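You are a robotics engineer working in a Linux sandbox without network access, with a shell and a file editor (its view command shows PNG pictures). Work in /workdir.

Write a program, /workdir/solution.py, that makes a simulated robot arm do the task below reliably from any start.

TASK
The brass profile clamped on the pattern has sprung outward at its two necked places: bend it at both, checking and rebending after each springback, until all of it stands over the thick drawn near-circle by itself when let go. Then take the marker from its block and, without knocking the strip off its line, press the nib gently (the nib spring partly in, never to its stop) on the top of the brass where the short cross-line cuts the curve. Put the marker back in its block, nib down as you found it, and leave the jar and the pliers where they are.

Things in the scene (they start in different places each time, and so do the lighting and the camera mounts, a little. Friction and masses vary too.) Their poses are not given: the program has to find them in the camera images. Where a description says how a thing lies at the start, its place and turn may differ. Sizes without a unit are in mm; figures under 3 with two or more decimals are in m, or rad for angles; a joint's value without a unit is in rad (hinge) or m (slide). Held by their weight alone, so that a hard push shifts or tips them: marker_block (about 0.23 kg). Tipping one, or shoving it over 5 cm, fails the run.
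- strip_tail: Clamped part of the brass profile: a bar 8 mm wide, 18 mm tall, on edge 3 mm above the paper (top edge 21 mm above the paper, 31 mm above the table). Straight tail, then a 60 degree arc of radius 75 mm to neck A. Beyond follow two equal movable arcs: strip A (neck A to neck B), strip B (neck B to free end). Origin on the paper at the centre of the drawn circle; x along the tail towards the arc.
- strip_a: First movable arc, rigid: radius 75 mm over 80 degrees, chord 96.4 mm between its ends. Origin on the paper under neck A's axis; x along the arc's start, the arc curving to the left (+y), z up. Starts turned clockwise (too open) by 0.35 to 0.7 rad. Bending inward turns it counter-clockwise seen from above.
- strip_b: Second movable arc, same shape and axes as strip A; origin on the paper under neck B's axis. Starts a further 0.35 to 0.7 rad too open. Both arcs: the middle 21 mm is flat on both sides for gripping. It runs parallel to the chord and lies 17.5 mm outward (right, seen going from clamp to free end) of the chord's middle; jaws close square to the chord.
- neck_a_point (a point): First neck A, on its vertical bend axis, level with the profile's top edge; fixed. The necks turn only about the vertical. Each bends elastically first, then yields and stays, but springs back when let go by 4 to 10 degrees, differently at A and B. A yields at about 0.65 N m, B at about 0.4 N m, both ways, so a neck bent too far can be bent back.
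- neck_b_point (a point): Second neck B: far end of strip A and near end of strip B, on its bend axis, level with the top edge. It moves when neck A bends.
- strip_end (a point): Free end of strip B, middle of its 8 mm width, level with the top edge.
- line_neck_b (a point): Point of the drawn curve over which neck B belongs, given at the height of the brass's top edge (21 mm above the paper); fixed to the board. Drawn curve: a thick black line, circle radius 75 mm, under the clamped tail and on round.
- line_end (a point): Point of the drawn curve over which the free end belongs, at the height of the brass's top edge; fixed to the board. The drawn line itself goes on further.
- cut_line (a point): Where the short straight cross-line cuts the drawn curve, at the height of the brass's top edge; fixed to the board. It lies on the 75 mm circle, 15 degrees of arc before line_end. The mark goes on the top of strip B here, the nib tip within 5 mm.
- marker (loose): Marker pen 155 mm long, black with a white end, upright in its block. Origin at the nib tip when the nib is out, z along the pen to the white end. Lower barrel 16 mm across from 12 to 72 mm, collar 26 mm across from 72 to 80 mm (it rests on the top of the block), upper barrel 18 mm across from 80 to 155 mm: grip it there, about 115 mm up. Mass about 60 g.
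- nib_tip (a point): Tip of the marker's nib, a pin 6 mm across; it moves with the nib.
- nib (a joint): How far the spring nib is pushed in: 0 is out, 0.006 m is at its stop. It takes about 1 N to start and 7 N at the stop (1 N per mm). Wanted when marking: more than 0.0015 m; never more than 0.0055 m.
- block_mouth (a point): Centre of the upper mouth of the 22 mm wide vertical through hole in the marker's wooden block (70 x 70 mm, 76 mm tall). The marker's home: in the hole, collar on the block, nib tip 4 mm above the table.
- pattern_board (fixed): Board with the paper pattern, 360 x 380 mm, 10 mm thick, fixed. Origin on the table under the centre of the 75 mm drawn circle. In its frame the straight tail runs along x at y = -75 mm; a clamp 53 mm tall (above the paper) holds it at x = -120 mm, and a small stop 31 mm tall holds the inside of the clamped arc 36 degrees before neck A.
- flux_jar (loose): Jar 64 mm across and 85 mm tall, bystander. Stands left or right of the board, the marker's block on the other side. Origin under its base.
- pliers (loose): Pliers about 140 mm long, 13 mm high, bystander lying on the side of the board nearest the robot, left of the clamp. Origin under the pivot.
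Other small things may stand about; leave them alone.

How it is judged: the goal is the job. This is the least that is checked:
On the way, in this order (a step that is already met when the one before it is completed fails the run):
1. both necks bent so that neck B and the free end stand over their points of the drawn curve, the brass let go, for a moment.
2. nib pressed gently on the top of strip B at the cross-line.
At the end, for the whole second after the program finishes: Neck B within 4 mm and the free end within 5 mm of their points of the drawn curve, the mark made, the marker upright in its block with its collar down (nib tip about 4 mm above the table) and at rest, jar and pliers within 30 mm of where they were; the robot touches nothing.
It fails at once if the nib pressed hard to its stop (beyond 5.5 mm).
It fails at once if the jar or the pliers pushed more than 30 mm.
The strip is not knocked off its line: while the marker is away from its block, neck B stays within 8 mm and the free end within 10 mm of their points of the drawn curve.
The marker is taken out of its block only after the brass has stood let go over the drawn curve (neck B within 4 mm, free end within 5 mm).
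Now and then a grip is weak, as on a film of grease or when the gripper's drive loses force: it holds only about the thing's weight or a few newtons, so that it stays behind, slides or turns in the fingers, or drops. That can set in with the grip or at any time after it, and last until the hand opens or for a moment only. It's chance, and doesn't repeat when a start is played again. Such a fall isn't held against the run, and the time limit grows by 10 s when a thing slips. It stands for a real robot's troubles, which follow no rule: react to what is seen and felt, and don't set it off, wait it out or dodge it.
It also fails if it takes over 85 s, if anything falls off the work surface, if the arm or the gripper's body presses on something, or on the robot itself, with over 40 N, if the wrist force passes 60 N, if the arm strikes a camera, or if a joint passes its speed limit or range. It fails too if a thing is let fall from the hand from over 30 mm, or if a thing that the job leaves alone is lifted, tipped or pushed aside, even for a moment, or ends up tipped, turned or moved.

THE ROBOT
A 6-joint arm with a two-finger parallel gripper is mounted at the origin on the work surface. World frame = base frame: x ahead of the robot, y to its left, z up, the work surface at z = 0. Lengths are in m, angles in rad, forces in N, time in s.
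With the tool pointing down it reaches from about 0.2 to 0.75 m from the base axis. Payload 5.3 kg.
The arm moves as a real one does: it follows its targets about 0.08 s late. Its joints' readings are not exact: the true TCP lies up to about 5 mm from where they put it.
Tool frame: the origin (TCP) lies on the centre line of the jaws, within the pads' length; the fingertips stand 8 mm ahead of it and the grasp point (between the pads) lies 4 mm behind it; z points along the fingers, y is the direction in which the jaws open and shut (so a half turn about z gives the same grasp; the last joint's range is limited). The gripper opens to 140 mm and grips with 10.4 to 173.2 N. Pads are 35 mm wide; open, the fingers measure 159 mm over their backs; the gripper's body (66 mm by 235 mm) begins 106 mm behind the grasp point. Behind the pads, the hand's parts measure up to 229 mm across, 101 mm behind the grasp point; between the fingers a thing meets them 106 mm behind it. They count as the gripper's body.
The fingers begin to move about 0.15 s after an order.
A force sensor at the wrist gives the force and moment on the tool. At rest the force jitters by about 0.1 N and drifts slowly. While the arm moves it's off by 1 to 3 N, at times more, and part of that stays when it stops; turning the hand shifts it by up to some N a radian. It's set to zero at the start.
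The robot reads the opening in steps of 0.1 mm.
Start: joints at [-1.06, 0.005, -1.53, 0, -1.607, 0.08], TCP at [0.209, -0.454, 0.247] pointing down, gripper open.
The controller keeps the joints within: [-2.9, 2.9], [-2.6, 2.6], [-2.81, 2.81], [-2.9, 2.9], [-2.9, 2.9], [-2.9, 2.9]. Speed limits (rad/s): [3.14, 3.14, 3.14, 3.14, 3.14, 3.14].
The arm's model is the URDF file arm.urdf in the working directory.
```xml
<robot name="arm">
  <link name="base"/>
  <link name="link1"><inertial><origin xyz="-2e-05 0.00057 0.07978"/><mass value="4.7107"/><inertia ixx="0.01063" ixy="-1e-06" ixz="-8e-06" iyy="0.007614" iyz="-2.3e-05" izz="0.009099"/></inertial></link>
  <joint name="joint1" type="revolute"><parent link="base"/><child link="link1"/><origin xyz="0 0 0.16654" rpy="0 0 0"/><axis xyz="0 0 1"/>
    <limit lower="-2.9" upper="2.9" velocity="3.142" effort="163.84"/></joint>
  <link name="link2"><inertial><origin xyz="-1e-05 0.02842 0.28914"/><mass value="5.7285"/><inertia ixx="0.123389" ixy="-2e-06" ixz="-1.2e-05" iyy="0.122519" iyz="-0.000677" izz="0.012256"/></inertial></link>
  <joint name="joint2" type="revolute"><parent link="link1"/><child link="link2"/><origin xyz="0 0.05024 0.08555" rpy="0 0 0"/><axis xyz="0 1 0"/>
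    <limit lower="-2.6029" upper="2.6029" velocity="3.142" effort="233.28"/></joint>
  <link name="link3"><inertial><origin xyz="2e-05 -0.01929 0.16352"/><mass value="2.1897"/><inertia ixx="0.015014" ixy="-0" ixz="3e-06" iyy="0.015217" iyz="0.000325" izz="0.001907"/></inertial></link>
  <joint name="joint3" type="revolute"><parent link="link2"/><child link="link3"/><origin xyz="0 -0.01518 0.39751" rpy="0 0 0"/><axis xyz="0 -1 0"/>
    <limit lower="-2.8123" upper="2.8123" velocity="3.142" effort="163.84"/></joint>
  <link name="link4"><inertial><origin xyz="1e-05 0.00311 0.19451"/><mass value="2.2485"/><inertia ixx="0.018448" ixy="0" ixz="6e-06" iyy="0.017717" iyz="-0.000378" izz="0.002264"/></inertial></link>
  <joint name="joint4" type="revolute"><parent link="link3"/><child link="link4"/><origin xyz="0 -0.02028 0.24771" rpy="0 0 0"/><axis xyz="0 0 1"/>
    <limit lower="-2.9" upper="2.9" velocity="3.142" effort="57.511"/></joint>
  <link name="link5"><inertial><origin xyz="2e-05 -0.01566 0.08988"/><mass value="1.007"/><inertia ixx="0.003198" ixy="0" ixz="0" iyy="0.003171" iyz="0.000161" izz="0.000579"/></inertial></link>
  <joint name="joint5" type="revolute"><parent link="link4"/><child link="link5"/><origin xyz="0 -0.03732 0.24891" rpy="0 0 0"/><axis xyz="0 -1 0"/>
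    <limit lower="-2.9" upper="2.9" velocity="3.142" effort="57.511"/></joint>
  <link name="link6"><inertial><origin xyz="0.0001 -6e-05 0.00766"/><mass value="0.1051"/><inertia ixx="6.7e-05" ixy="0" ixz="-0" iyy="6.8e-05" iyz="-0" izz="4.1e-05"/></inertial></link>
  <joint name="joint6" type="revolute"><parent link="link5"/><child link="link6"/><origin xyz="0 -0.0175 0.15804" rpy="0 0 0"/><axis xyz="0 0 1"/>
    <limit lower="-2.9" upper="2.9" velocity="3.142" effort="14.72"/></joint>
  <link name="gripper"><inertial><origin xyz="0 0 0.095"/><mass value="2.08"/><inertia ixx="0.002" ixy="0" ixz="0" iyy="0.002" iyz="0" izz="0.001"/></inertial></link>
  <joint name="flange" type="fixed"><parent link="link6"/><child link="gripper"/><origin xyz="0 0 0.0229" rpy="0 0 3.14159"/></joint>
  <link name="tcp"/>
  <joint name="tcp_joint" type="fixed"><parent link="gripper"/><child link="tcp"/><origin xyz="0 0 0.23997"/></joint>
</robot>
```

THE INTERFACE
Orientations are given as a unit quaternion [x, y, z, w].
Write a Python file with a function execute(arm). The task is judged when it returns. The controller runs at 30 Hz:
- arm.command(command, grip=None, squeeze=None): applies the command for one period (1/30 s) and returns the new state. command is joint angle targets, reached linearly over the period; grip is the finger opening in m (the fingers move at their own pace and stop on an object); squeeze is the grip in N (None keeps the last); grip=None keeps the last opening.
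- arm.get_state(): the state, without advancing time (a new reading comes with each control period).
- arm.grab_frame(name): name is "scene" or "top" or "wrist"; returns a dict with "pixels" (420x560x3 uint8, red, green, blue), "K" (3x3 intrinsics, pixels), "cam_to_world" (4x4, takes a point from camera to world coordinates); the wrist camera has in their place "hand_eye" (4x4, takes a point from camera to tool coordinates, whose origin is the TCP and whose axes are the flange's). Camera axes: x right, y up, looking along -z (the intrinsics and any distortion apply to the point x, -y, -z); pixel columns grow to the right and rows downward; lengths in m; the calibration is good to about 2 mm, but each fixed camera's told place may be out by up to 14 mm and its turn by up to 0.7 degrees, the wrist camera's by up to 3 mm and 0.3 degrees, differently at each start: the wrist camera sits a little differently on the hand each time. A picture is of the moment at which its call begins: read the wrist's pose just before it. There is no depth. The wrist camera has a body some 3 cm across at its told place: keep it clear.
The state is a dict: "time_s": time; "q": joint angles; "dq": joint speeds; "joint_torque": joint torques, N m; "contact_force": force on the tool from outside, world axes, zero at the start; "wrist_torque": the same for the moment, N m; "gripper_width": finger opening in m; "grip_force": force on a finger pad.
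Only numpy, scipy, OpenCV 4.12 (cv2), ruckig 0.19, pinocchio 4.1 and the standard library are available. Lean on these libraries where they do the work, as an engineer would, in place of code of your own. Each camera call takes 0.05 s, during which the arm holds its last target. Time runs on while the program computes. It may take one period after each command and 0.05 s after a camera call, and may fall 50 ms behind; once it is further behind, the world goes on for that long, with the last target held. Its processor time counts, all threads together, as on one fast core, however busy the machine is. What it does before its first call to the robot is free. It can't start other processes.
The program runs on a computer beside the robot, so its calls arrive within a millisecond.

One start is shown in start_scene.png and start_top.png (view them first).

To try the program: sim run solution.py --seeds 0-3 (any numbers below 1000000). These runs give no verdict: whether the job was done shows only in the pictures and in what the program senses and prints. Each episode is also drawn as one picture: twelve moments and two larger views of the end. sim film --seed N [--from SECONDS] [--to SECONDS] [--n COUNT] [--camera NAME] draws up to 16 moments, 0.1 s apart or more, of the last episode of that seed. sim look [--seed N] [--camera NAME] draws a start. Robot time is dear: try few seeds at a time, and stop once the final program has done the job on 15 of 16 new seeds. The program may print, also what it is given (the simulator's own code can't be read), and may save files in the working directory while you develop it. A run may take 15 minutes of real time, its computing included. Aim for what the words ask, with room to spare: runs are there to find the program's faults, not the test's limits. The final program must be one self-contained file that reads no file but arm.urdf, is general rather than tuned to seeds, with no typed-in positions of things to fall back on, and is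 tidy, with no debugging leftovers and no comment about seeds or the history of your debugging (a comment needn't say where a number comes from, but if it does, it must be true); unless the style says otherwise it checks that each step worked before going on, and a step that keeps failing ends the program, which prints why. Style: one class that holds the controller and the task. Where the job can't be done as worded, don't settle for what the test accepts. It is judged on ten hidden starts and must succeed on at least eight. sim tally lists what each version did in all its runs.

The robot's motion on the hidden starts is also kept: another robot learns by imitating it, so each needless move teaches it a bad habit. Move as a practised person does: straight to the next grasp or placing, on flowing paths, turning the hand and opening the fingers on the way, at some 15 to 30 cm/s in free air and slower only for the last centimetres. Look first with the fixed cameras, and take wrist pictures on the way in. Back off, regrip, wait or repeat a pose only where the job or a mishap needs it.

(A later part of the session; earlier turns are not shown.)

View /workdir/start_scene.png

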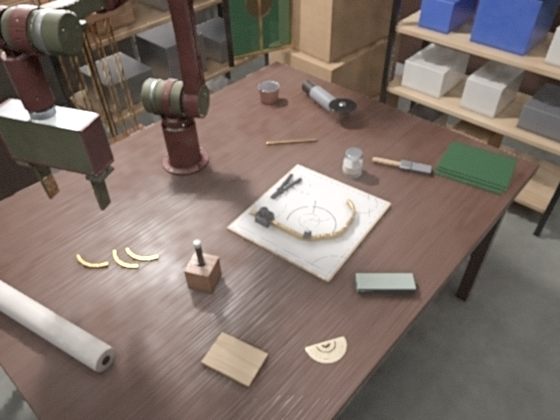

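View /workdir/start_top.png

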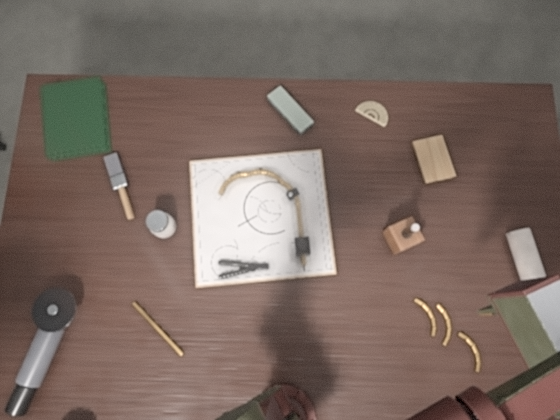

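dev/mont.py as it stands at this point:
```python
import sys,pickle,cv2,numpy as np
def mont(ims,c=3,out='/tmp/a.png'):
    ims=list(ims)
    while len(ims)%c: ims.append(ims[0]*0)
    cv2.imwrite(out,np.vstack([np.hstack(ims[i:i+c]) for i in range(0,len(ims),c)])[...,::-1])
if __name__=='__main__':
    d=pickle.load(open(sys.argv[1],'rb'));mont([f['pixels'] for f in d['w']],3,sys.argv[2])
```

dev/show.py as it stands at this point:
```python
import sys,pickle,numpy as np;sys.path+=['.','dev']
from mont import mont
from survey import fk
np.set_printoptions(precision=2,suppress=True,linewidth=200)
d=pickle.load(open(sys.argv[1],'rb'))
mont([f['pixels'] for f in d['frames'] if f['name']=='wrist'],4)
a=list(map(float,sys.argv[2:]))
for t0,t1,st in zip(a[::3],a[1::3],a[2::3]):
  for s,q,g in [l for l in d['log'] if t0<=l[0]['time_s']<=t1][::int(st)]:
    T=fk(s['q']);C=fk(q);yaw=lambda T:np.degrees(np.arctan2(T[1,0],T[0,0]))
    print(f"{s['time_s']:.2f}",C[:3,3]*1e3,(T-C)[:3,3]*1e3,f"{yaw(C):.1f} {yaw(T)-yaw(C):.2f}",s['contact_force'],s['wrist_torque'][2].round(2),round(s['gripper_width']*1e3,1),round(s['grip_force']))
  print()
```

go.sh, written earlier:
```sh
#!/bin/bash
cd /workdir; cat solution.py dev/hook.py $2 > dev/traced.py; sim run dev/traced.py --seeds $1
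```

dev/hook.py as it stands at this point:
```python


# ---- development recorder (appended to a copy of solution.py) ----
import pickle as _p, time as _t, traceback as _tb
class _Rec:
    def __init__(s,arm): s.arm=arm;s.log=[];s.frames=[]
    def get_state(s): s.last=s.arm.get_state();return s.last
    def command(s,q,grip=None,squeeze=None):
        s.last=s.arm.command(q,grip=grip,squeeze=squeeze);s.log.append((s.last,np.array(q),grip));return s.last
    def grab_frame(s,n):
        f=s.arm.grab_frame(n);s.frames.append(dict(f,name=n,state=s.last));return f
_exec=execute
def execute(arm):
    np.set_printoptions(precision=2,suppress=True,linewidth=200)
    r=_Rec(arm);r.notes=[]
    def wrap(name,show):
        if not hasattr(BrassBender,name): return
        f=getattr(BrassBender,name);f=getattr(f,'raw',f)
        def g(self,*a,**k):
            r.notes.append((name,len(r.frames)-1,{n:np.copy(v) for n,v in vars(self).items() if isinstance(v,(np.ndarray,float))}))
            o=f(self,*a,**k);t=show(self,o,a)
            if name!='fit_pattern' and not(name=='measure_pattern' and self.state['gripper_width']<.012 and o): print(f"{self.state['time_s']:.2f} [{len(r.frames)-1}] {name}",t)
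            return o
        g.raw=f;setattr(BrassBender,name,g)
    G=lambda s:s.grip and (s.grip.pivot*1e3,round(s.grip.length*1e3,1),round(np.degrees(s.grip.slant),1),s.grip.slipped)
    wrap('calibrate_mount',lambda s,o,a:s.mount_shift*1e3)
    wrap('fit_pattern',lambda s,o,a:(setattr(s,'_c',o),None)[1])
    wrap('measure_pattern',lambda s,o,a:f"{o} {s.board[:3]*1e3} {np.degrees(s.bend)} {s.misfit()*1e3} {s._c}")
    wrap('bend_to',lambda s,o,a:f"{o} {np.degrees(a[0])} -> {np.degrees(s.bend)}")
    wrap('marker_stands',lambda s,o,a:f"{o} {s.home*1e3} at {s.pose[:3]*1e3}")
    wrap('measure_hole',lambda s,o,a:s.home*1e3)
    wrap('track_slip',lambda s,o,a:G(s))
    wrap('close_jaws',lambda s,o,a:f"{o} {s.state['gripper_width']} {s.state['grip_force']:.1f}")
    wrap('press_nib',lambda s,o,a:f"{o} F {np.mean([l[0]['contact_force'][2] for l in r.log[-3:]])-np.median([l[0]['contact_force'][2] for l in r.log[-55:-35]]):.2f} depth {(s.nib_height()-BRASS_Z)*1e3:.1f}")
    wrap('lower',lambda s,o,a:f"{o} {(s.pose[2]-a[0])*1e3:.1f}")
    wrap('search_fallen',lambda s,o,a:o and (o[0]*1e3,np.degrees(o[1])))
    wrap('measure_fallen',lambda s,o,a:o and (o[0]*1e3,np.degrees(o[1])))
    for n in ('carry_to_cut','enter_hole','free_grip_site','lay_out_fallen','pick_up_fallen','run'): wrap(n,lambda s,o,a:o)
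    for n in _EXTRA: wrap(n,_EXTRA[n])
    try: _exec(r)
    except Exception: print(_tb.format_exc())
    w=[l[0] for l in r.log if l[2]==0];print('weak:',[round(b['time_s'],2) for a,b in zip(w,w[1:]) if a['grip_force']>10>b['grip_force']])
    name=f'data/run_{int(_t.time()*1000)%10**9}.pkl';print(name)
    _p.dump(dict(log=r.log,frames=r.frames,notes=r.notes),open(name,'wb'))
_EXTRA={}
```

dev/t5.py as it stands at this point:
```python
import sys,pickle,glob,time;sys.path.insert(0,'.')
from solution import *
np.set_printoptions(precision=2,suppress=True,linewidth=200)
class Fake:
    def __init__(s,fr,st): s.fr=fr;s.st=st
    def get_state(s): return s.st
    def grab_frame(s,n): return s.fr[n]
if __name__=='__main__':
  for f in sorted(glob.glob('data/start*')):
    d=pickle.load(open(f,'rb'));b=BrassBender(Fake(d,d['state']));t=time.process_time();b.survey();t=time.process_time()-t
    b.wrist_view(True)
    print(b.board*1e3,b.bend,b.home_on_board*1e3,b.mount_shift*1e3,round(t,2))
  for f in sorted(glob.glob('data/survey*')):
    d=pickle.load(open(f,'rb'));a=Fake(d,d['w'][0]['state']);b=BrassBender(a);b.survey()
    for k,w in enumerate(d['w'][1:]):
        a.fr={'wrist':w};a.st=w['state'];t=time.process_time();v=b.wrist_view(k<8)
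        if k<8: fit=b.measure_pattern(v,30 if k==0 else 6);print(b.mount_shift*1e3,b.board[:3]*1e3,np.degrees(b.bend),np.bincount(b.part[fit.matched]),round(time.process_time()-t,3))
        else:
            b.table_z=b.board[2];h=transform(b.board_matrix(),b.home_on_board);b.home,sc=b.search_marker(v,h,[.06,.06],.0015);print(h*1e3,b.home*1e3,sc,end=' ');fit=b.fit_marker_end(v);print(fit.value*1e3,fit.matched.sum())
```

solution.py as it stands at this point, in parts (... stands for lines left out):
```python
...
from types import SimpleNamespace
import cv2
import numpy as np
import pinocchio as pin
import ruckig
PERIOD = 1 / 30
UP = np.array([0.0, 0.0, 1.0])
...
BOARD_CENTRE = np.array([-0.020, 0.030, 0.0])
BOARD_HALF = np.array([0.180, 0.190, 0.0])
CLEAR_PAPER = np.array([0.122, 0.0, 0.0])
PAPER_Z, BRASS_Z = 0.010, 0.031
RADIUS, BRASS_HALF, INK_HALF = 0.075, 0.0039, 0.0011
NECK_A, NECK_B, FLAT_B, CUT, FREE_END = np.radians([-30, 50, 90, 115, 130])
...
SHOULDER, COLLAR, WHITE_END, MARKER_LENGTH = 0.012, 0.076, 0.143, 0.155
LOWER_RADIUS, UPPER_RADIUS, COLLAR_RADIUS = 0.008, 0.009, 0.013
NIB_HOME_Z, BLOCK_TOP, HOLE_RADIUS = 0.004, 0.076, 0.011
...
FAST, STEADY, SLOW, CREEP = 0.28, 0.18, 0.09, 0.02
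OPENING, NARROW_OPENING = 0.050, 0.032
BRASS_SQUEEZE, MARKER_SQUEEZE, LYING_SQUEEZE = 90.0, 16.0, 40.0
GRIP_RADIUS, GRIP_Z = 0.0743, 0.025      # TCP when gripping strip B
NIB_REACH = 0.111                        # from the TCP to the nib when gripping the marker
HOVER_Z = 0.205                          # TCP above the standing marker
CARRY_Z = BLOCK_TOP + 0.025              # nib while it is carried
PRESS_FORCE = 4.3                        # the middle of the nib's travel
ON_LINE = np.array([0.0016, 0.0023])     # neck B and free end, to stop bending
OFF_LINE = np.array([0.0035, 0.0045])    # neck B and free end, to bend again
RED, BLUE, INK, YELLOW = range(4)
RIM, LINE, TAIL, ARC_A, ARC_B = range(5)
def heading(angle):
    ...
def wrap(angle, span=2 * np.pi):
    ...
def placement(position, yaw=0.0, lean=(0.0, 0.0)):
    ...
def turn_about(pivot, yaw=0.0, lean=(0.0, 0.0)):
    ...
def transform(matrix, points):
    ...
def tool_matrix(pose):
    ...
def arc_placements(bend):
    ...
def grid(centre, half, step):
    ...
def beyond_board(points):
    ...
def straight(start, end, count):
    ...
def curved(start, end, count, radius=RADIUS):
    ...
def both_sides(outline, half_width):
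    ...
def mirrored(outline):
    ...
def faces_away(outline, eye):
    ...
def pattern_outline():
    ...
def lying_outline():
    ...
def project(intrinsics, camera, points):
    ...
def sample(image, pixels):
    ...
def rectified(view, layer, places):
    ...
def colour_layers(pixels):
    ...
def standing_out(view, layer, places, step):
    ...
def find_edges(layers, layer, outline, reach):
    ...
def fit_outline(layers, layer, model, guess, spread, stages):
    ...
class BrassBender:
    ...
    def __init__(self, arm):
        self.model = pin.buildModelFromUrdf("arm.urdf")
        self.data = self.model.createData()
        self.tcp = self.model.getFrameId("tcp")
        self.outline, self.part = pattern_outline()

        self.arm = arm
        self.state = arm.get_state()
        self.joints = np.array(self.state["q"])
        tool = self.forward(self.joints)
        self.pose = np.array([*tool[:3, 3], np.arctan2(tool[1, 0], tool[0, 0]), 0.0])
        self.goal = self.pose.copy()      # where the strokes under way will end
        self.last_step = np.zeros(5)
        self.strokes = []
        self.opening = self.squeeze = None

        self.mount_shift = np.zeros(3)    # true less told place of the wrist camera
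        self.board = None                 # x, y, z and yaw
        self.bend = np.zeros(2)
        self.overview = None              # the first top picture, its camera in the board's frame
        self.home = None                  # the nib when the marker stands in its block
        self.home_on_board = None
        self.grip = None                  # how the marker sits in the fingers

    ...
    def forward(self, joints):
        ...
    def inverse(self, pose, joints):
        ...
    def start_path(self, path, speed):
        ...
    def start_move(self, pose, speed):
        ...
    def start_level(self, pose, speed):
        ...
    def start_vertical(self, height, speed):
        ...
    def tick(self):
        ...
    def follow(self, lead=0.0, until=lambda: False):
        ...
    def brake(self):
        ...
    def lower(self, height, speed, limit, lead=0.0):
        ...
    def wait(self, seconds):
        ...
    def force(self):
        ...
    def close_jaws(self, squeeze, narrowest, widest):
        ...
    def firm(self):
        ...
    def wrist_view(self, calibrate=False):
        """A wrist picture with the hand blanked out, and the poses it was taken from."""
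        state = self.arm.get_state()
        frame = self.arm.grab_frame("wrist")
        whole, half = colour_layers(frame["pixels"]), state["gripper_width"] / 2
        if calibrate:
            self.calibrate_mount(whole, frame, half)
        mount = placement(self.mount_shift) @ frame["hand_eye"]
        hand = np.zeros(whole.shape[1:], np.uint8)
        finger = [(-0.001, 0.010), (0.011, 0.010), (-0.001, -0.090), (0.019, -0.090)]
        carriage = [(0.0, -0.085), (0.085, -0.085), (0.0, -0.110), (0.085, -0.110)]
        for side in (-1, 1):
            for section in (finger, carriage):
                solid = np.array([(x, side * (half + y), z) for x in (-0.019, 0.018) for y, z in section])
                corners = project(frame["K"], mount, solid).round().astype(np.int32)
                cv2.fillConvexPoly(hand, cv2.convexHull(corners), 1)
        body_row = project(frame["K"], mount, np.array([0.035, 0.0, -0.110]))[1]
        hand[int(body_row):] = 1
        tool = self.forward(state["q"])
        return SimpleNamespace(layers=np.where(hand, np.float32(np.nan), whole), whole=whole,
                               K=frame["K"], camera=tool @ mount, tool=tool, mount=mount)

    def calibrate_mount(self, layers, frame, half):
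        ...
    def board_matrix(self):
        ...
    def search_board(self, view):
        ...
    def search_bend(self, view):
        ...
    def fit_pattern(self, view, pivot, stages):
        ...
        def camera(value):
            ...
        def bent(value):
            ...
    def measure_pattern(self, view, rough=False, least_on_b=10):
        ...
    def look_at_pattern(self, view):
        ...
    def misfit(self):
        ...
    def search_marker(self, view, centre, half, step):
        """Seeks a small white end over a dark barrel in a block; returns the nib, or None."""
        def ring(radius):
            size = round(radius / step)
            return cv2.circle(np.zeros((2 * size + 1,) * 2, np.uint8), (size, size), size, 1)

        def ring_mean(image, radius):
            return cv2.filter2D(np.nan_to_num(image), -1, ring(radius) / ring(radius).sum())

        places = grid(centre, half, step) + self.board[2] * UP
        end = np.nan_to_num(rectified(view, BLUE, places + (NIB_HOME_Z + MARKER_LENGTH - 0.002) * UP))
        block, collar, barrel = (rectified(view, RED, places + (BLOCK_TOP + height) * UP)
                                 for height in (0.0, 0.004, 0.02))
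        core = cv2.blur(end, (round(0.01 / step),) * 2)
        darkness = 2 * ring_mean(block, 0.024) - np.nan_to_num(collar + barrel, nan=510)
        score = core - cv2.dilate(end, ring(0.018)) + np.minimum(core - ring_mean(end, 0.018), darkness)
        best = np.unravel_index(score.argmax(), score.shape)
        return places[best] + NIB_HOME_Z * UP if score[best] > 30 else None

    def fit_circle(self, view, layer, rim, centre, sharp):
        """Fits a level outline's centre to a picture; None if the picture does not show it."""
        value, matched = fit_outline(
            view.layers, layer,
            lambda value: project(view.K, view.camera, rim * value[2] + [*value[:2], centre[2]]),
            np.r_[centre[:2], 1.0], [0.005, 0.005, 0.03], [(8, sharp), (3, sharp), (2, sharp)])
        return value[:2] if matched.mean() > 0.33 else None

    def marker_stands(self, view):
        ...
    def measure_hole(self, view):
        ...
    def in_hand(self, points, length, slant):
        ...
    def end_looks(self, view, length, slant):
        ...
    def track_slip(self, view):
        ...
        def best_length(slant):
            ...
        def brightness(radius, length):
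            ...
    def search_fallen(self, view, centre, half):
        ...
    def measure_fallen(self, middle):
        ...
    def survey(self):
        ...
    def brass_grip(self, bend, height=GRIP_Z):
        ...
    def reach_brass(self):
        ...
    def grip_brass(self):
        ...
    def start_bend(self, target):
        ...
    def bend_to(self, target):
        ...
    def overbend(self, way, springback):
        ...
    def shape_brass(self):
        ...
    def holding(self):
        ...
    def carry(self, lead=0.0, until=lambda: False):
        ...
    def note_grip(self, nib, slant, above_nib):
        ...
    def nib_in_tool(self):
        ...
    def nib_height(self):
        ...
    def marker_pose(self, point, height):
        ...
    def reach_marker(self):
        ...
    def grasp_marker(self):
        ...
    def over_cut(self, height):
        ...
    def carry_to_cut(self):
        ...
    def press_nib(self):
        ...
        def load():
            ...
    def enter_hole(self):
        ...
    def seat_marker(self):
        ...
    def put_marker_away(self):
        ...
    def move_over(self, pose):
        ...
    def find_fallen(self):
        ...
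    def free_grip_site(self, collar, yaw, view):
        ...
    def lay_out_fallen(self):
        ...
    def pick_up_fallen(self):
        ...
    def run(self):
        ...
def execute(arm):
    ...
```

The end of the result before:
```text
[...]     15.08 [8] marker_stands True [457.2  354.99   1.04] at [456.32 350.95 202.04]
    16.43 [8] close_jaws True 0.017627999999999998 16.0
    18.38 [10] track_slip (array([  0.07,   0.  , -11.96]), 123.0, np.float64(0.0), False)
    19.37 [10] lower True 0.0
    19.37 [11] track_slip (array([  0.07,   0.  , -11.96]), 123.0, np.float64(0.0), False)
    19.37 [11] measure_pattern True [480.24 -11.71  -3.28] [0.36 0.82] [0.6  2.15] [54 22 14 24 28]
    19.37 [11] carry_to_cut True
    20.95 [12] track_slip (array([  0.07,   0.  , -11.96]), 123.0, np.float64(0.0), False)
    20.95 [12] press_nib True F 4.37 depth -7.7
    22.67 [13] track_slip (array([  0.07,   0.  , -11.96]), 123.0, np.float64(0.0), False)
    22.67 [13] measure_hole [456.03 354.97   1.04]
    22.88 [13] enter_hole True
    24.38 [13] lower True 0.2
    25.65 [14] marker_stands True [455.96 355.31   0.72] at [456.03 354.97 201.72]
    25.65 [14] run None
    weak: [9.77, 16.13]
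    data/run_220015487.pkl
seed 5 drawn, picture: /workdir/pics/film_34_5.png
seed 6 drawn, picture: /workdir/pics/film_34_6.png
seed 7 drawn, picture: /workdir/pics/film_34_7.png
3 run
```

```bash
cd /workdir; sed -i "s/if a\['grip_force'\]>10>b\['grip_force'\]\]/if a['grip_force']>10>b['grip_force'] and b['time_s']-a['time_s']<.15]/" dev/hook.py
cat > dev/gaps.py <<'E'
import sys,pickle,numpy as np
for f in sys.argv[1:]:
    d=pickle.load(open(f,'rb'));t=np.array([0]+[l[0]['time_s'] for l in d['log']]);g=np.diff(t)-1/30
    print([(round(float(a),1),round(float(b),2)) for a,b in zip(t,g) if b>.01])
E
python3 dev/gaps.py data/run_*
cat > dev/x_drop.py <<'E'
_tick=getattr(BrassBender.tick,'raw',BrassBender.tick)
def _t2(self):
    if self.grip is not None and not hasattr(self,'_dropped') and self.holding():
        d=np.linalg.norm(self.pose[:2]-self.home[:2])
        if d>_DIST[int(abs(self.home_on_board[0])*1e5)%len(_DIST)]: self._dropped=1;self.opening=.03;print('DROP',self.state['time_s'],d);self._n=7
    if getattr(self,'_n',0):
        self._n-=1
        if not self._n: self.opening=0.
    _tick(self)
_t2.raw=_tick;BrassBender.tick=_t2
_DIST=[.05]
E
dev/go.sh 8-9 dev/x_drop.py | grep -v "bend_to\|calibrate"
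```

```text
[(0.0, 0.67), (3.0, 0.05), (4.0, 0.05), (8.3, 0.05), (9.4, 0.05), (11.3, 0.05), (12.2, 0.05), (13.2, 0.05), (15.1, 0.05), (16.4, 0.05), (18.4, 0.05), (19.4, 0.05), (20.9, 0.05), (22.7, 0.05)]
[(0.0, 0.73), (3.2, 0.05), (4.2, 0.05), (8.0, 0.05), (9.1, 0.05), (10.9, 0.05), (11.8, 0.05), (12.8, 0.05), (15.4, 0.05), (16.8, 0.05), (19.4, 0.05), (20.4, 0.1), (22.2, 0.05), (24.6, 0.05)]
[(0.0, 0.48), (3.1, 0.12), (4.2, 0.05), (8.9, 0.05), (10.0, 0.05), (11.9, 0.05), (12.7, 0.05), (13.8, 0.05), (15.7, 0.05), (17.0, 0.05), (19.0, 0.05), (20.0, 0.05), (21.6, 0.05), (23.3, 0.05)]
seed 8: ran (58.89 s, 0.53 s of it while the program computed)
  peaks (forces smoothed over 0.04 s; joint_speed as a share of its limit): {'wrist_N': 19.97, 'joint_speed': 0.6}
  printed:
    2.58 [1] measure_pattern True [488.43 -13.78  -3.95] [-37.72 -27.46] [ 62.33 141.01] [58 68 24 25 14]
    3.62 [2] measure_pattern True [487.06 -15.09  -3.39] [-37.88 -27.48] [ 62.59 141.44] [ 13 100   9  23  32]
    4.78 [2] close_jaws True 0.008813999999999999 86.8
    9.16 [4] measure_pattern True [487.02 -15.99  -3.76] [-1.15 -4.  ] [1.94 9.28] [21 12  9 23 23]
    9.91 [4] close_jaws True 0.008813999999999999 86.2
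    13.01 [7] measure_pattern True [486.94 -16.44  -3.73] [-0.28  0.17] [0.48 0.55] [13 12  8 23 26]
    14.93 [8] marker_stands True [465.92 348.37   0.27] at [467.37 346.91 201.27]
    16.27 [8] close_jaws True 0.017627999999999998 16.0
    DROP 17.4917 0.0562155665896159
    18.12 [9] carry_to_cut False
    19.56 [10] search_fallen (array([448.05, 159.55,  14.27]), np.float64(80.0))
    21.07 [11] search_fallen (array([447.05, 155.55,  14.27]), np.float64(85.0))
    21.07 [11] measure_fallen (array([445.64, 160.16,  16.96]), np.float64(83.30229684350223))
    21.07 [11] free_grip_site -0.028
    24.38 [11] lower True 0.0
    24.68 [11] close_jaws True 0.017402 39.9
    29.14 [11] lower True 0.0
    29.64 [11] lay_out_fallen [ 0.61 -0.01 -0.  ]
    31.31 [12] search_fallen (array([610.86, -13.15,  14.27]), np.float64(95.0))
    31.31 [12] measure_fallen (array([609.26, -11.87,  15.63]), np.float64(92.18813671909753))
    34.22 [12] lower True 0.0
    34.72 [12] close_jaws True 0.017176 40.0
    37.52 [12] pick_up_fallen None
    39.28 [13] track_slip (array([-11.16,  -0.  ,   1.09]), 111.0, np.float64(48.1), True)
    39.28 [13] measure_hole [465.6  347.35   0.27]
    42.07 [13] lower True 0.0
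    42.07 [13] enter_hole True
    43.10 [13] lower True 0.1
    45.33 [14] marker_stands True [464.31 349.85   0.27] at [465.6  347.35 201.27]
    46.75 [15] marker_stands True [464.66 349.73   0.27] at [464.32 349.85 201.27]
    48.10 [15] close_jaws True 0.017515 16.0
    50.12 [17] track_slip (array([ -0.16,   0.  , -11.62]), 123.0, np.float64(0.0), False)
    51.10 [17] lower True 0.0
    51.10 [18] track_slip (array([ -0.16,   0.  , -11.62]), 123.0, np.float64(0.0), False)
    51.10 [18] measure_pattern True [488.01 -16.34  -4.01] [-0.22  0.51] [0.37 0.56] [54 22 14 24 28]
    51.10 [18] carry_to_cut True
    52.75 [19] track_slip (array([ -0.16,   0.  , -11.62]), 123.0, np.float64(0.0), False)
    52.75 [19] press_nib True F 4.37 depth -8.3
    54.50 [20] track_slip (array([ -0.16,   0.  , -11.62]), 123.0, np.float64(0.0), False)
    54.50 [20] measure_hole [464.7  348.5    0.27]
    54.72 [20] enter_hole True
    56.22 [20] lower True 0.2
    57.48 [21] marker_stands True [464.86 348.16  -0.01] at [464.7  348.5  200.99]
    57.48 [21] run None
    weak: []
    data/run_220127969.pkl
seed 9: ran (79.16 s, 1.38 s of it while the program computed)
  peaks (forces smoothed over 0.04 s; joint_speed as a share of its limit): {'wrist_N': 20.71, 'joint_speed': 0.59}
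  printed:
    2.83 [1] measure_pattern True [567.37 -11.22  -2.2 ] [-34.5  -38.05] [ 57.19 150.41] [55 94 18 30 14]
    3.81 [2] measure_pattern True [565.8  -12.56  -2.68] [-34.39 -38.86] [ 57.01 151.43] [ 11 100  11  23  32]
    4.96 [2] close_jaws True 0.008701 87.0
    9.54 [4] measure_pattern True [565.35 -12.6   -2.42] [-1.67 -3.14] [2.81 9.08] [20 13  8 23 16]
    10.26 [4] close_jaws True 0.008701 86.3
    13.36 [7] measure_pattern True [565.31 -12.61  -2.25] [ 0.42 -0.02] [0.7  1.05] [13 12  8 23 20]
    15.04 [8] marker_stands True [517.53 296.72   1.75] at [518.03 293.18 202.75]
    16.39 [8] close_jaws True 0.017627999999999998 16.0
    DROP 17.6083 0.05613154206805592
    18.24 [9] carry_to_cut False
    19.64 [10] search_fallen (array([459.5 , 107.96,  15.75]), np.float64(65.0))
    21.25 [11] search_fallen (array([458.5 , 103.96,  15.75]), np.float64(59.99999999999999))
    21.25 [11] measure_fallen (array([453.08, 103.68,  16.92]), np.float64(239.6773767957159))
    21.25 [11] free_grip_site -0.028
    24.25 [11] lower True 0.0
    24.55 [11] close_jaws True 0.015368 40.0
    29.08 [11] lower True 0.0
    29.58 [11] lay_out_fallen [ 0.68  0.01 -0.  ]
    31.45 [12] search_fallen (array([686.73,  14.36,  15.75]), np.float64(105.00000000000001))
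    31.45 [12] measure_fallen (array([685.1 ,  15.83,  16.18]), np.float64(102.85680898599652))
    34.39 [12] lower True 0.0
    34.89 [12] close_jaws True 0.017063 40.0
    37.66 [12] pick_up_fallen None
    39.19 [13] track_slip (array([-10.48,   0.  ,   1.27]), 111.0, np.float64(48.1), True)
    39.19 [13] measure_hole [515.58 296.79   1.75]
    41.51 [13] lower False 6.4
    44.61 [13] lower True 0.0
    44.61 [13] enter_hole True
    45.64 [13] lower True 0.1
    47.88 [14] marker_stands True [515.79 298.03   1.75] at [515.58 296.79 202.75]
    49.12 [15] marker_stands False [515.79 298.03   1.75] at [515.79 298.02 202.75]
    50.04 [16] marker_stands True [516.7  298.42   1.75] at [515.79 298.03 255.  ]
    51.66 [16] close_jaws True 0.017627999999999998 16.0
    53.48 [18] track_slip (array([ -0.19,   0.  , -11.8 ]), 123.0, np.float64(0.0), False)
    54.46 [18] lower True 0.0
    54.46 [19] track_slip (array([ -0.19,   0.  , -11.8 ]), 123.0, np.float64(0.0), False)
    54.46 [19] measure_pattern True [566.62 -12.44  -2.42] [ 0.72 -0.2 ] [1.2  1.61] [53 25 14 23 27]
    54.46 [19] carry_to_cut True
    56.11 [20] track_slip (array([ -0.19,   0.  , -11.8 ]), 123.0, np.float64(0.0), False)
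    56.11 [20] press_nib True F 4.38 depth -8.5
    57.69 [21] track_slip (array([ -0.19,   0.  , -11.8 ]), np.float64(131.5), np.float64(0.2), True)
    57.69 [21] measure_hole [516.44 297.41   1.75]
    60.31 [21] lower True 0.0
    60.31 [21] enter_hole True
    61.34 [21] lower True 0.1
    62.54 [22] marker_stands False [516.44 297.41   1.75] at [516.44 297.41 202.58]
    63.86 [23] search_fallen (array([237.44, 402.41,  15.58]), np.float64(70.0))
    66.12 [24] search_fallen None
    66.12 [24] measure_fallen None
    67.81 [25] search_fallen (array([691.42, 179.55,  15.58]), np.float64(100.0))
    69.89 [26] search_fallen None
    69.89 [26] measure_fallen None
    71.62 [27] search_fallen (array([479.25, 332.33,  15.58]), np.float64(130.0))
    73.61 [28] search_fallen None
    73.61 [28] measure_fallen None
    75.38 [29] search_fallen (array([521.62, 221.6 ,  15.58]), np.float64(14.999999999999998))
    77.56 [30] search_fallen None
    77.56 [30] measure_fallen None
    Stopped: the fallen marker cannot be found
    weak: [37.59, 56.46]
    data/run_220165952.pkl
seed 8 drawn, picture: /workdir/pics/film_36_8.png
seed 9 drawn, picture: /workdir/pics/film_36_9.png
2 run
```

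```bash
cd /workdir; python3 -c "
import sys;sys.path+=['dev']
import pickle;from mont import mont
d=pickle.load(open('data/run_220165952.pkl','rb'));e=pickle.load(open('data/run_220127969.pkl','rb'))
mont([d['frames'][k]['pixels'] for k in(10,11,12,13,14,15,21,22,25)]+[e['frames'][k]['pixels'] for k in (11,12,13)],3)"; python3 dev/show.py data/run_220165952.pkl 37.3 38.2 2 56.3 57.2 2
```

View /tmp/a.png

```text
37.33 [691.33 -11.47 202.75] [-1.48  0.22  4.36] 114.5 -1.18 [-3.72  1.34 -1.01] -0.07 17.1 40
37.39 [691.33 -11.47 202.75] [-1.58  0.02  4.2 ] 115.2 -1.25 [-3.76  1.29 -0.94] -0.07 17.1 40
37.46 [691.33 -11.47 202.75] [-1.68 -0.23  4.05] 115.8 -1.31 [-3.42  1.18 -1.77] -0.07 17.1 40
37.52 [691.33 -11.47 202.75] [-1.76 -0.51  3.93] 116.5 -1.38 [-3.91  0.55 -1.88] -0.06 17.3 22
37.59 [691.33 -11.47 202.75] [-1.82 -0.82  3.84] 117.1 -1.45 [-4.28  1.04 -1.77] -0.06 17.6 8
37.66 [691.33 -11.47 202.75] [-1.87 -1.16  3.75] 117.7 -1.53 [-3.72  1.19 -2.01] -0.07 17.1 40
37.73 [691.22 -11.29 202.8 ] [-1.79 -1.69  3.69] 118.4 -1.56 [-3.78  1.53 -2.12] -0.05 17.1 40
37.79 [690.51 -10.03 202.81] [-1.21 -3.04  3.77] 118.9 -1.54 [-3.69  1.29 -2.25] -0.06 17.1 40
37.86 [688.57  -6.59 202.81] [ 0.02 -5.43  3.88] 119.3 -1.45 [-3.35  0.46 -2.78] -0.05 17.1 40
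37.92 [684.91  -0.09 202.81] [ 2.06 -8.5   3.88] 119.6 -1.32 [-4.41 -0.62 -2.68] -0.14 17.1 40
37.99 [679.4    9.66 202.81] [  6.05 -10.31   3.37] 119.7 -1.20 [-2.39  0.15 -2.89] 0.07 17.1 40
38.06 [672.17  22.49 202.81] [  8.84 -12.61   3.04] 119.8 -1.12 [-2.77 -0.27 -2.45] -0.03 17.1 40
38.12 [663.71  37.48 202.81] [ 10.18 -15.01   3.09] 119.8 -1.08 [-4.01 -0.38 -3.53] -0.09 17.1 40
38.19 [654.64  53.56 202.81] [ 11.96 -16.89   4.92] 119.8 -1.02 [-3.27  1.91 -1.67] 0.0 17.1 40

56.33 [520.69  46.47 133.37] [ 0.09 -0.27 -1.99] 36.8 -0.00 [-2.51  2.63  3.08] -0.05 17.5 16
56.39 [520.69  46.47 136.99] [ 0.09 -0.27 -5.61] 36.8 -0.00 [-2.44  2.73  3.13] -0.04 17.5 16
56.46 [520.69  46.47 142.99] [ -0.45  -0.36 -10.49] 36.8 -0.00 [-1.23  2.35 -3.  ] -0.04 17.7 8
56.52 [520.69  46.47 151.22] [ -1.64  -0.56 -14.23] 36.8 -0.00 [-1.53  2.29 -2.51] -0.05 17.7 7
56.59 [520.69  46.68 160.98] [ -1.84  -0.8  -16.32] 36.8 -0.00 [-1.81  2.19 -2.47] -0.04 17.7 7
56.66 [520.66  48.13 171.46] [ -1.33  -2.17 -16.21] 36.8 -0.00 [-2.13  2.24 -1.86] -0.04 17.5 16
56.73 [520.6   52.07 181.88] [ -0.45  -5.58 -15.05] 36.8 0.02 [-0.99  1.21 -1.5 ] -0.04 17.5 16
56.79 [520.49  59.54 191.43] [  0.11  -9.74 -13.73] 36.8 -0.09 [-1.96  0.38 -0.4 ] -0.04 17.5 16
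56.86 [520.32  70.73 199.3 ] [  0.39 -13.79 -11.64] 36.8 -0.19 [-1.89  0.39 -1.1 ] -0.04 17.5 16
56.92 [520.1   85.46 204.88] [  0.68 -17.18  -8.25] 36.8 -0.21 [-1.37  1.35 -0.77] -0.05 17.5 16
56.99 [519.84 102.67 208.1 ] [  1.11 -19.65  -3.56] 36.8 -0.18 [-1.29  0.91 -0.19] -0.04 17.5 16
57.06 [519.55 121.13 209.46] [  1.55 -20.89   0.6 ] 36.8 -0.16 [-2.59  1.2   1.46] -0.05 17.5 16
57.12 [519.27 139.79 209.77] [  1.67 -21.11   2.7 ] 36.8 -0.13 [-2.37  2.   -0.26] -0.05 17.5 16
57.19 [518.99 158.46 209.77] [  1.62 -21.03   3.41] 36.8 -0.11 [-1.96  2.77 -1.49] -0.04 17.5 16
```

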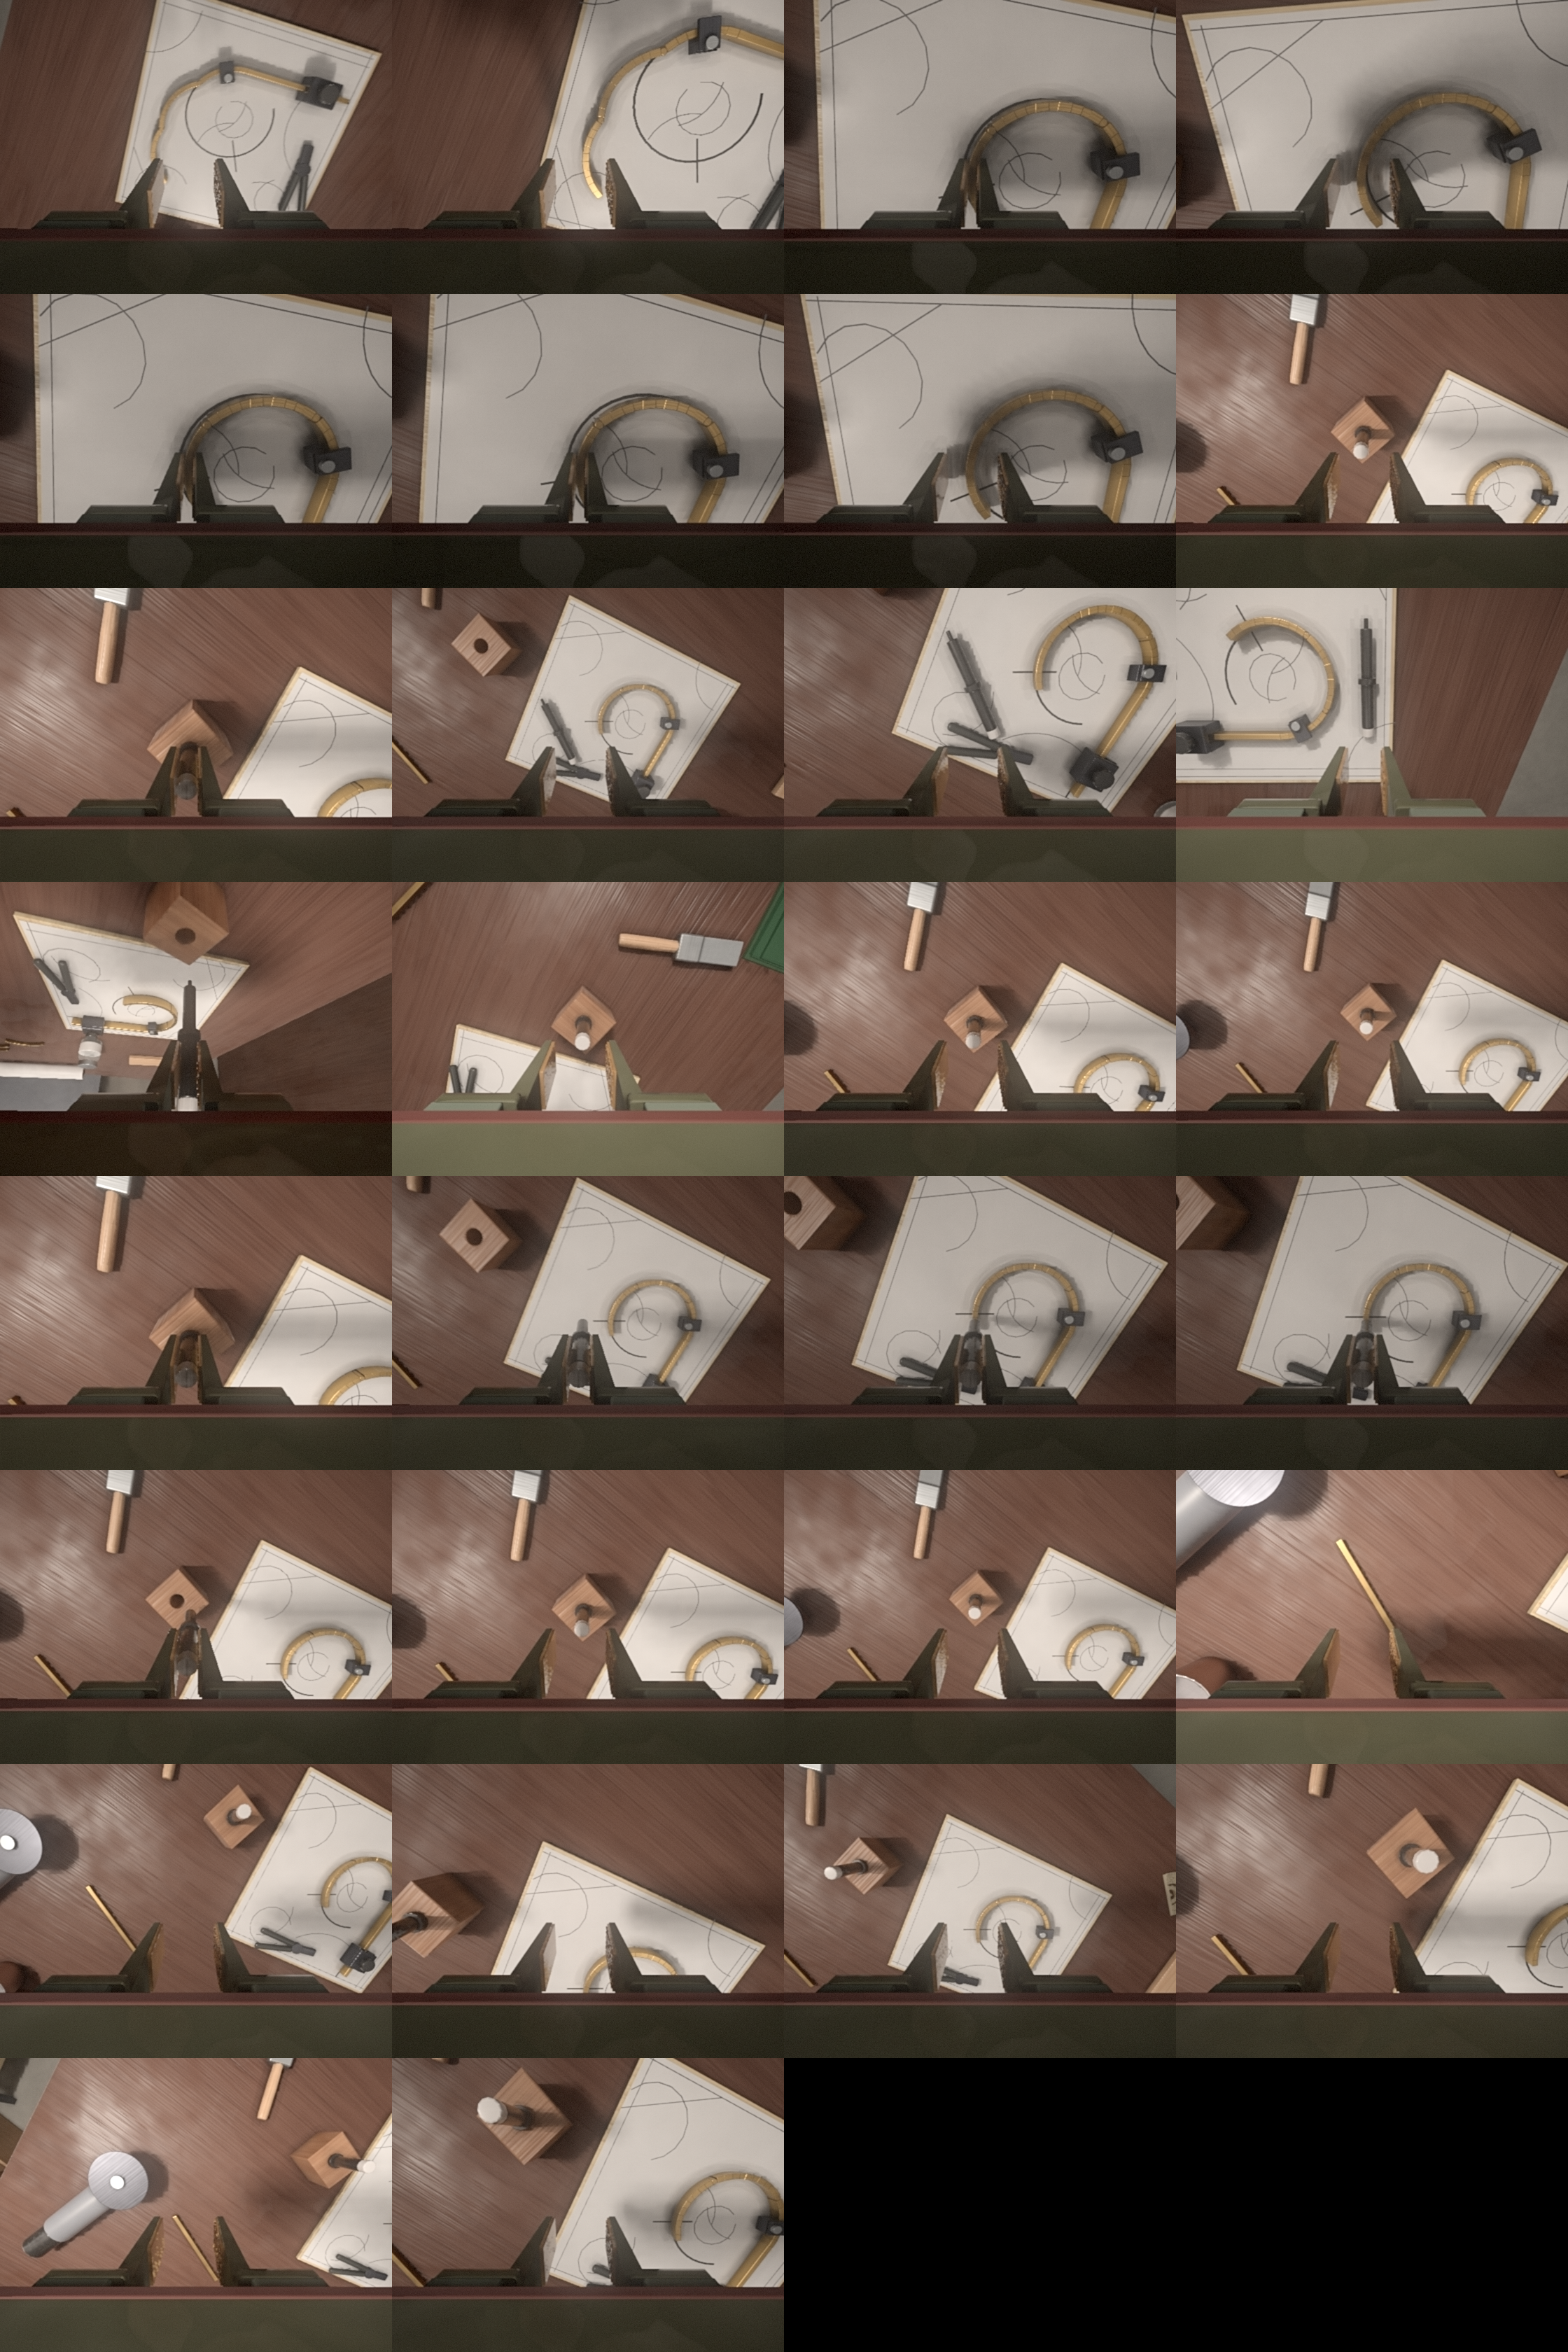

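```bash
cd /workdir; cat > dev/t11.py <<'E'
import sys;sys.path+=['.','dev']
from t5 import *
import solution
from mont import mont
src=open('solution.py').read().replace("        return places[best] + NIB_HOME_Z","        self.sc=score[best]\n        return places[best] + NIB_HOME_Z").replace("        return value[:2] if matched","        self.m=matched.sum(),value[2]\n        return value[:2] if matched")
ns={};exec(src,ns);BB=ns['BrassBender'];ims=[]
for fn in sorted(glob.glob('data/run_*')+glob.glob('data/old/run_*')):
    d=pickle.load(open(fn,'rb'));a=Fake(None,d['frames'][0]['state']);b=BB(a)
    for name,k,st in d['notes']:
        if name not in('marker_stands','fit_marker_end','measure_hole'): continue
        w=d['frames'][k];b.mount_shift,b.board,b.home=st['mount_shift'],st['board'],st['home'];a.fr={'wrist':w};a.st=w['state'];v=b.wrist_view();b.m=None
        o=b.marker_stands(v);print(fn[-13:],k,name,o,round(b.sc),b.m,(b.home-st['home'])*1e3)
        if name=='marker_stands': ims.append(cv2.resize(w['pixels'][185:255,235:305],None,fx=4,fy=4,interpolation=cv2.INTER_CUBIC))
mont(ims[-30:],6)
E
python3 dev/t11.py
```

View /tmp/a.png

```text
218811286.pkl 7 fit_marker_end True 91 (np.int64(22), np.float64(0.9825119553769006)) [-0.61  0.45  0.  ]
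219220220.pkl 9 fit_marker_end True 100 (np.int64(22), np.float64(0.9848931438585005)) [-2.99 -0.6   0.  ]
219220220.pkl 15 fit_marker_end True 79 (np.int64(22), np.float64(0.9913060914740974)) [-0.38 -0.67 -0.32]
219221506.pkl 9 fit_marker_end True 185 (np.int64(22), np.float64(0.9758445200402959)) [2.1  2.48 0.  ]
219221506.pkl 15 fit_marker_end True 192 (np.int64(22), np.float64(0.986204908368247)) [ 0.31  0.42 -0.3 ]
219225759.pkl 9 fit_marker_end True 226 (np.int64(22), np.float64(0.9950352218732563)) [-0.87 -1.18  0.  ]
219225759.pkl 15 fit_marker_end True 226 (np.int64(22), np.float64(0.9945644674865537)) [-0.58  0.79 -0.27]
219232139.pkl 12 fit_marker_end True 241 (np.int64(22), np.float64(0.9930649852238657)) [-3.45  3.32  0.  ]
219232139.pkl 18 fit_marker_end True 224 (np.int64(22), np.float64(0.9686101480602431)) [-0.33 -0.4  -0.07]
219571359.pkl 9 fit_marker_end True 228 (np.int64(22), np.float64(0.9950424983454182)) [-0.66 -2.55  0.  ]
219595716.pkl 12 fit_marker_end True 190 (np.int64(22), np.float64(0.9776986512407598)) [2.06 2.46 0.  ]
220015487.pkl 8 marker_stands True 235 (np.int64(22), np.float64(0.9867346830191973)) [0.97 3.32 0.  ]
220015487.pkl 13 measure_hole False 142 (np.int64(10), np.float64(1.0006649459565962)) [0. 0. 0.]
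220015487.pkl 14 marker_stands True 237 (np.int64(22), np.float64(1.001520880171018)) [-0.08  0.33 -0.32]
220016732.pkl 8 marker_stands True 210 (np.int64(21), np.float64(0.9985713832972921)) [ 3.92 -2.39  0.  ]
220016732.pkl 13 measure_hole False 56 (np.int64(5), np.float64(0.9972701064663467)) [0. 0. 0.]
220016732.pkl 14 marker_stands True 218 (np.int64(22), np.float64(0.9944600618199745)) [0.31 0.02 0.38]
220018657.pkl 8 marker_stands True 161 (np.int64(22), np.float64(0.9829017179288584)) [ 0.87 -0.83  0.  ]
220018657.pkl 13 measure_hole False 64 (np.int64(0), np.float64(1.0)) [0. 0. 0.]
220018657.pkl 14 marker_stands True 157 (np.int64(22), np.float64(0.9820456294009203)) [-0.35  0.2  -0.22]
220127969.pkl 8 marker_stands True 187 (np.int64(22), np.float64(0.9824842777327536)) [-1.42  0.89  0.  ]
220127969.pkl 13 measure_hole False 89 (np.int64(7), np.float64(1.0016953351892133)) [0. 0. 0.]
220127969.pkl 14 marker_stands True 218 (np.int64(22), np.float64(0.9737498187214355)) [-1.29  2.5   0.  ]
220127969.pkl 15 marker_stands True 180 (np.int64(21), np.float64(0.97839347029294)) [ 0.35 -0.12  0.  ]
220127969.pkl 20 measure_hole False 72 (np.int64(5), np.float64(1.0000457738579767)) [0. 0. 0.]
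220127969.pkl 21 marker_stands True 178 (np.int64(21), np.float64(0.9852963995234827)) [ 0.16 -0.35 -0.28]
220165952.pkl 8 marker_stands True 185 (np.int64(20), np.float64(0.9725060701304338)) [-0.39  2.69  0.  ]
220165952.pkl 13 measure_hole False 55 (np.int64(10), np.float64(0.9994067696452494)) [0. 0. 0.]
220165952.pkl 14 marker_stands True 217 (np.int64(22), np.float64(0.9827582447022508)) [0.21 1.23 0.  ]
220165952.pkl 15 marker_stands False 167 (np.int64(8), np.float64(0.9955920769896871)) [0. 0. 0.]
220165952.pkl 16 marker_stands True 209 (np.int64(22), np.float64(0.993913265115463)) [0.91 0.39 0.  ]
220165952.pkl 21 measure_hole False 40 (np.int64(6), np.float64(1.0011974993751729)) [0. 0. 0.]
220165952.pkl 22 marker_stands False 149 (np.int64(8), np.float64(0.9966366511657841)) [0. 0. 0.]
```

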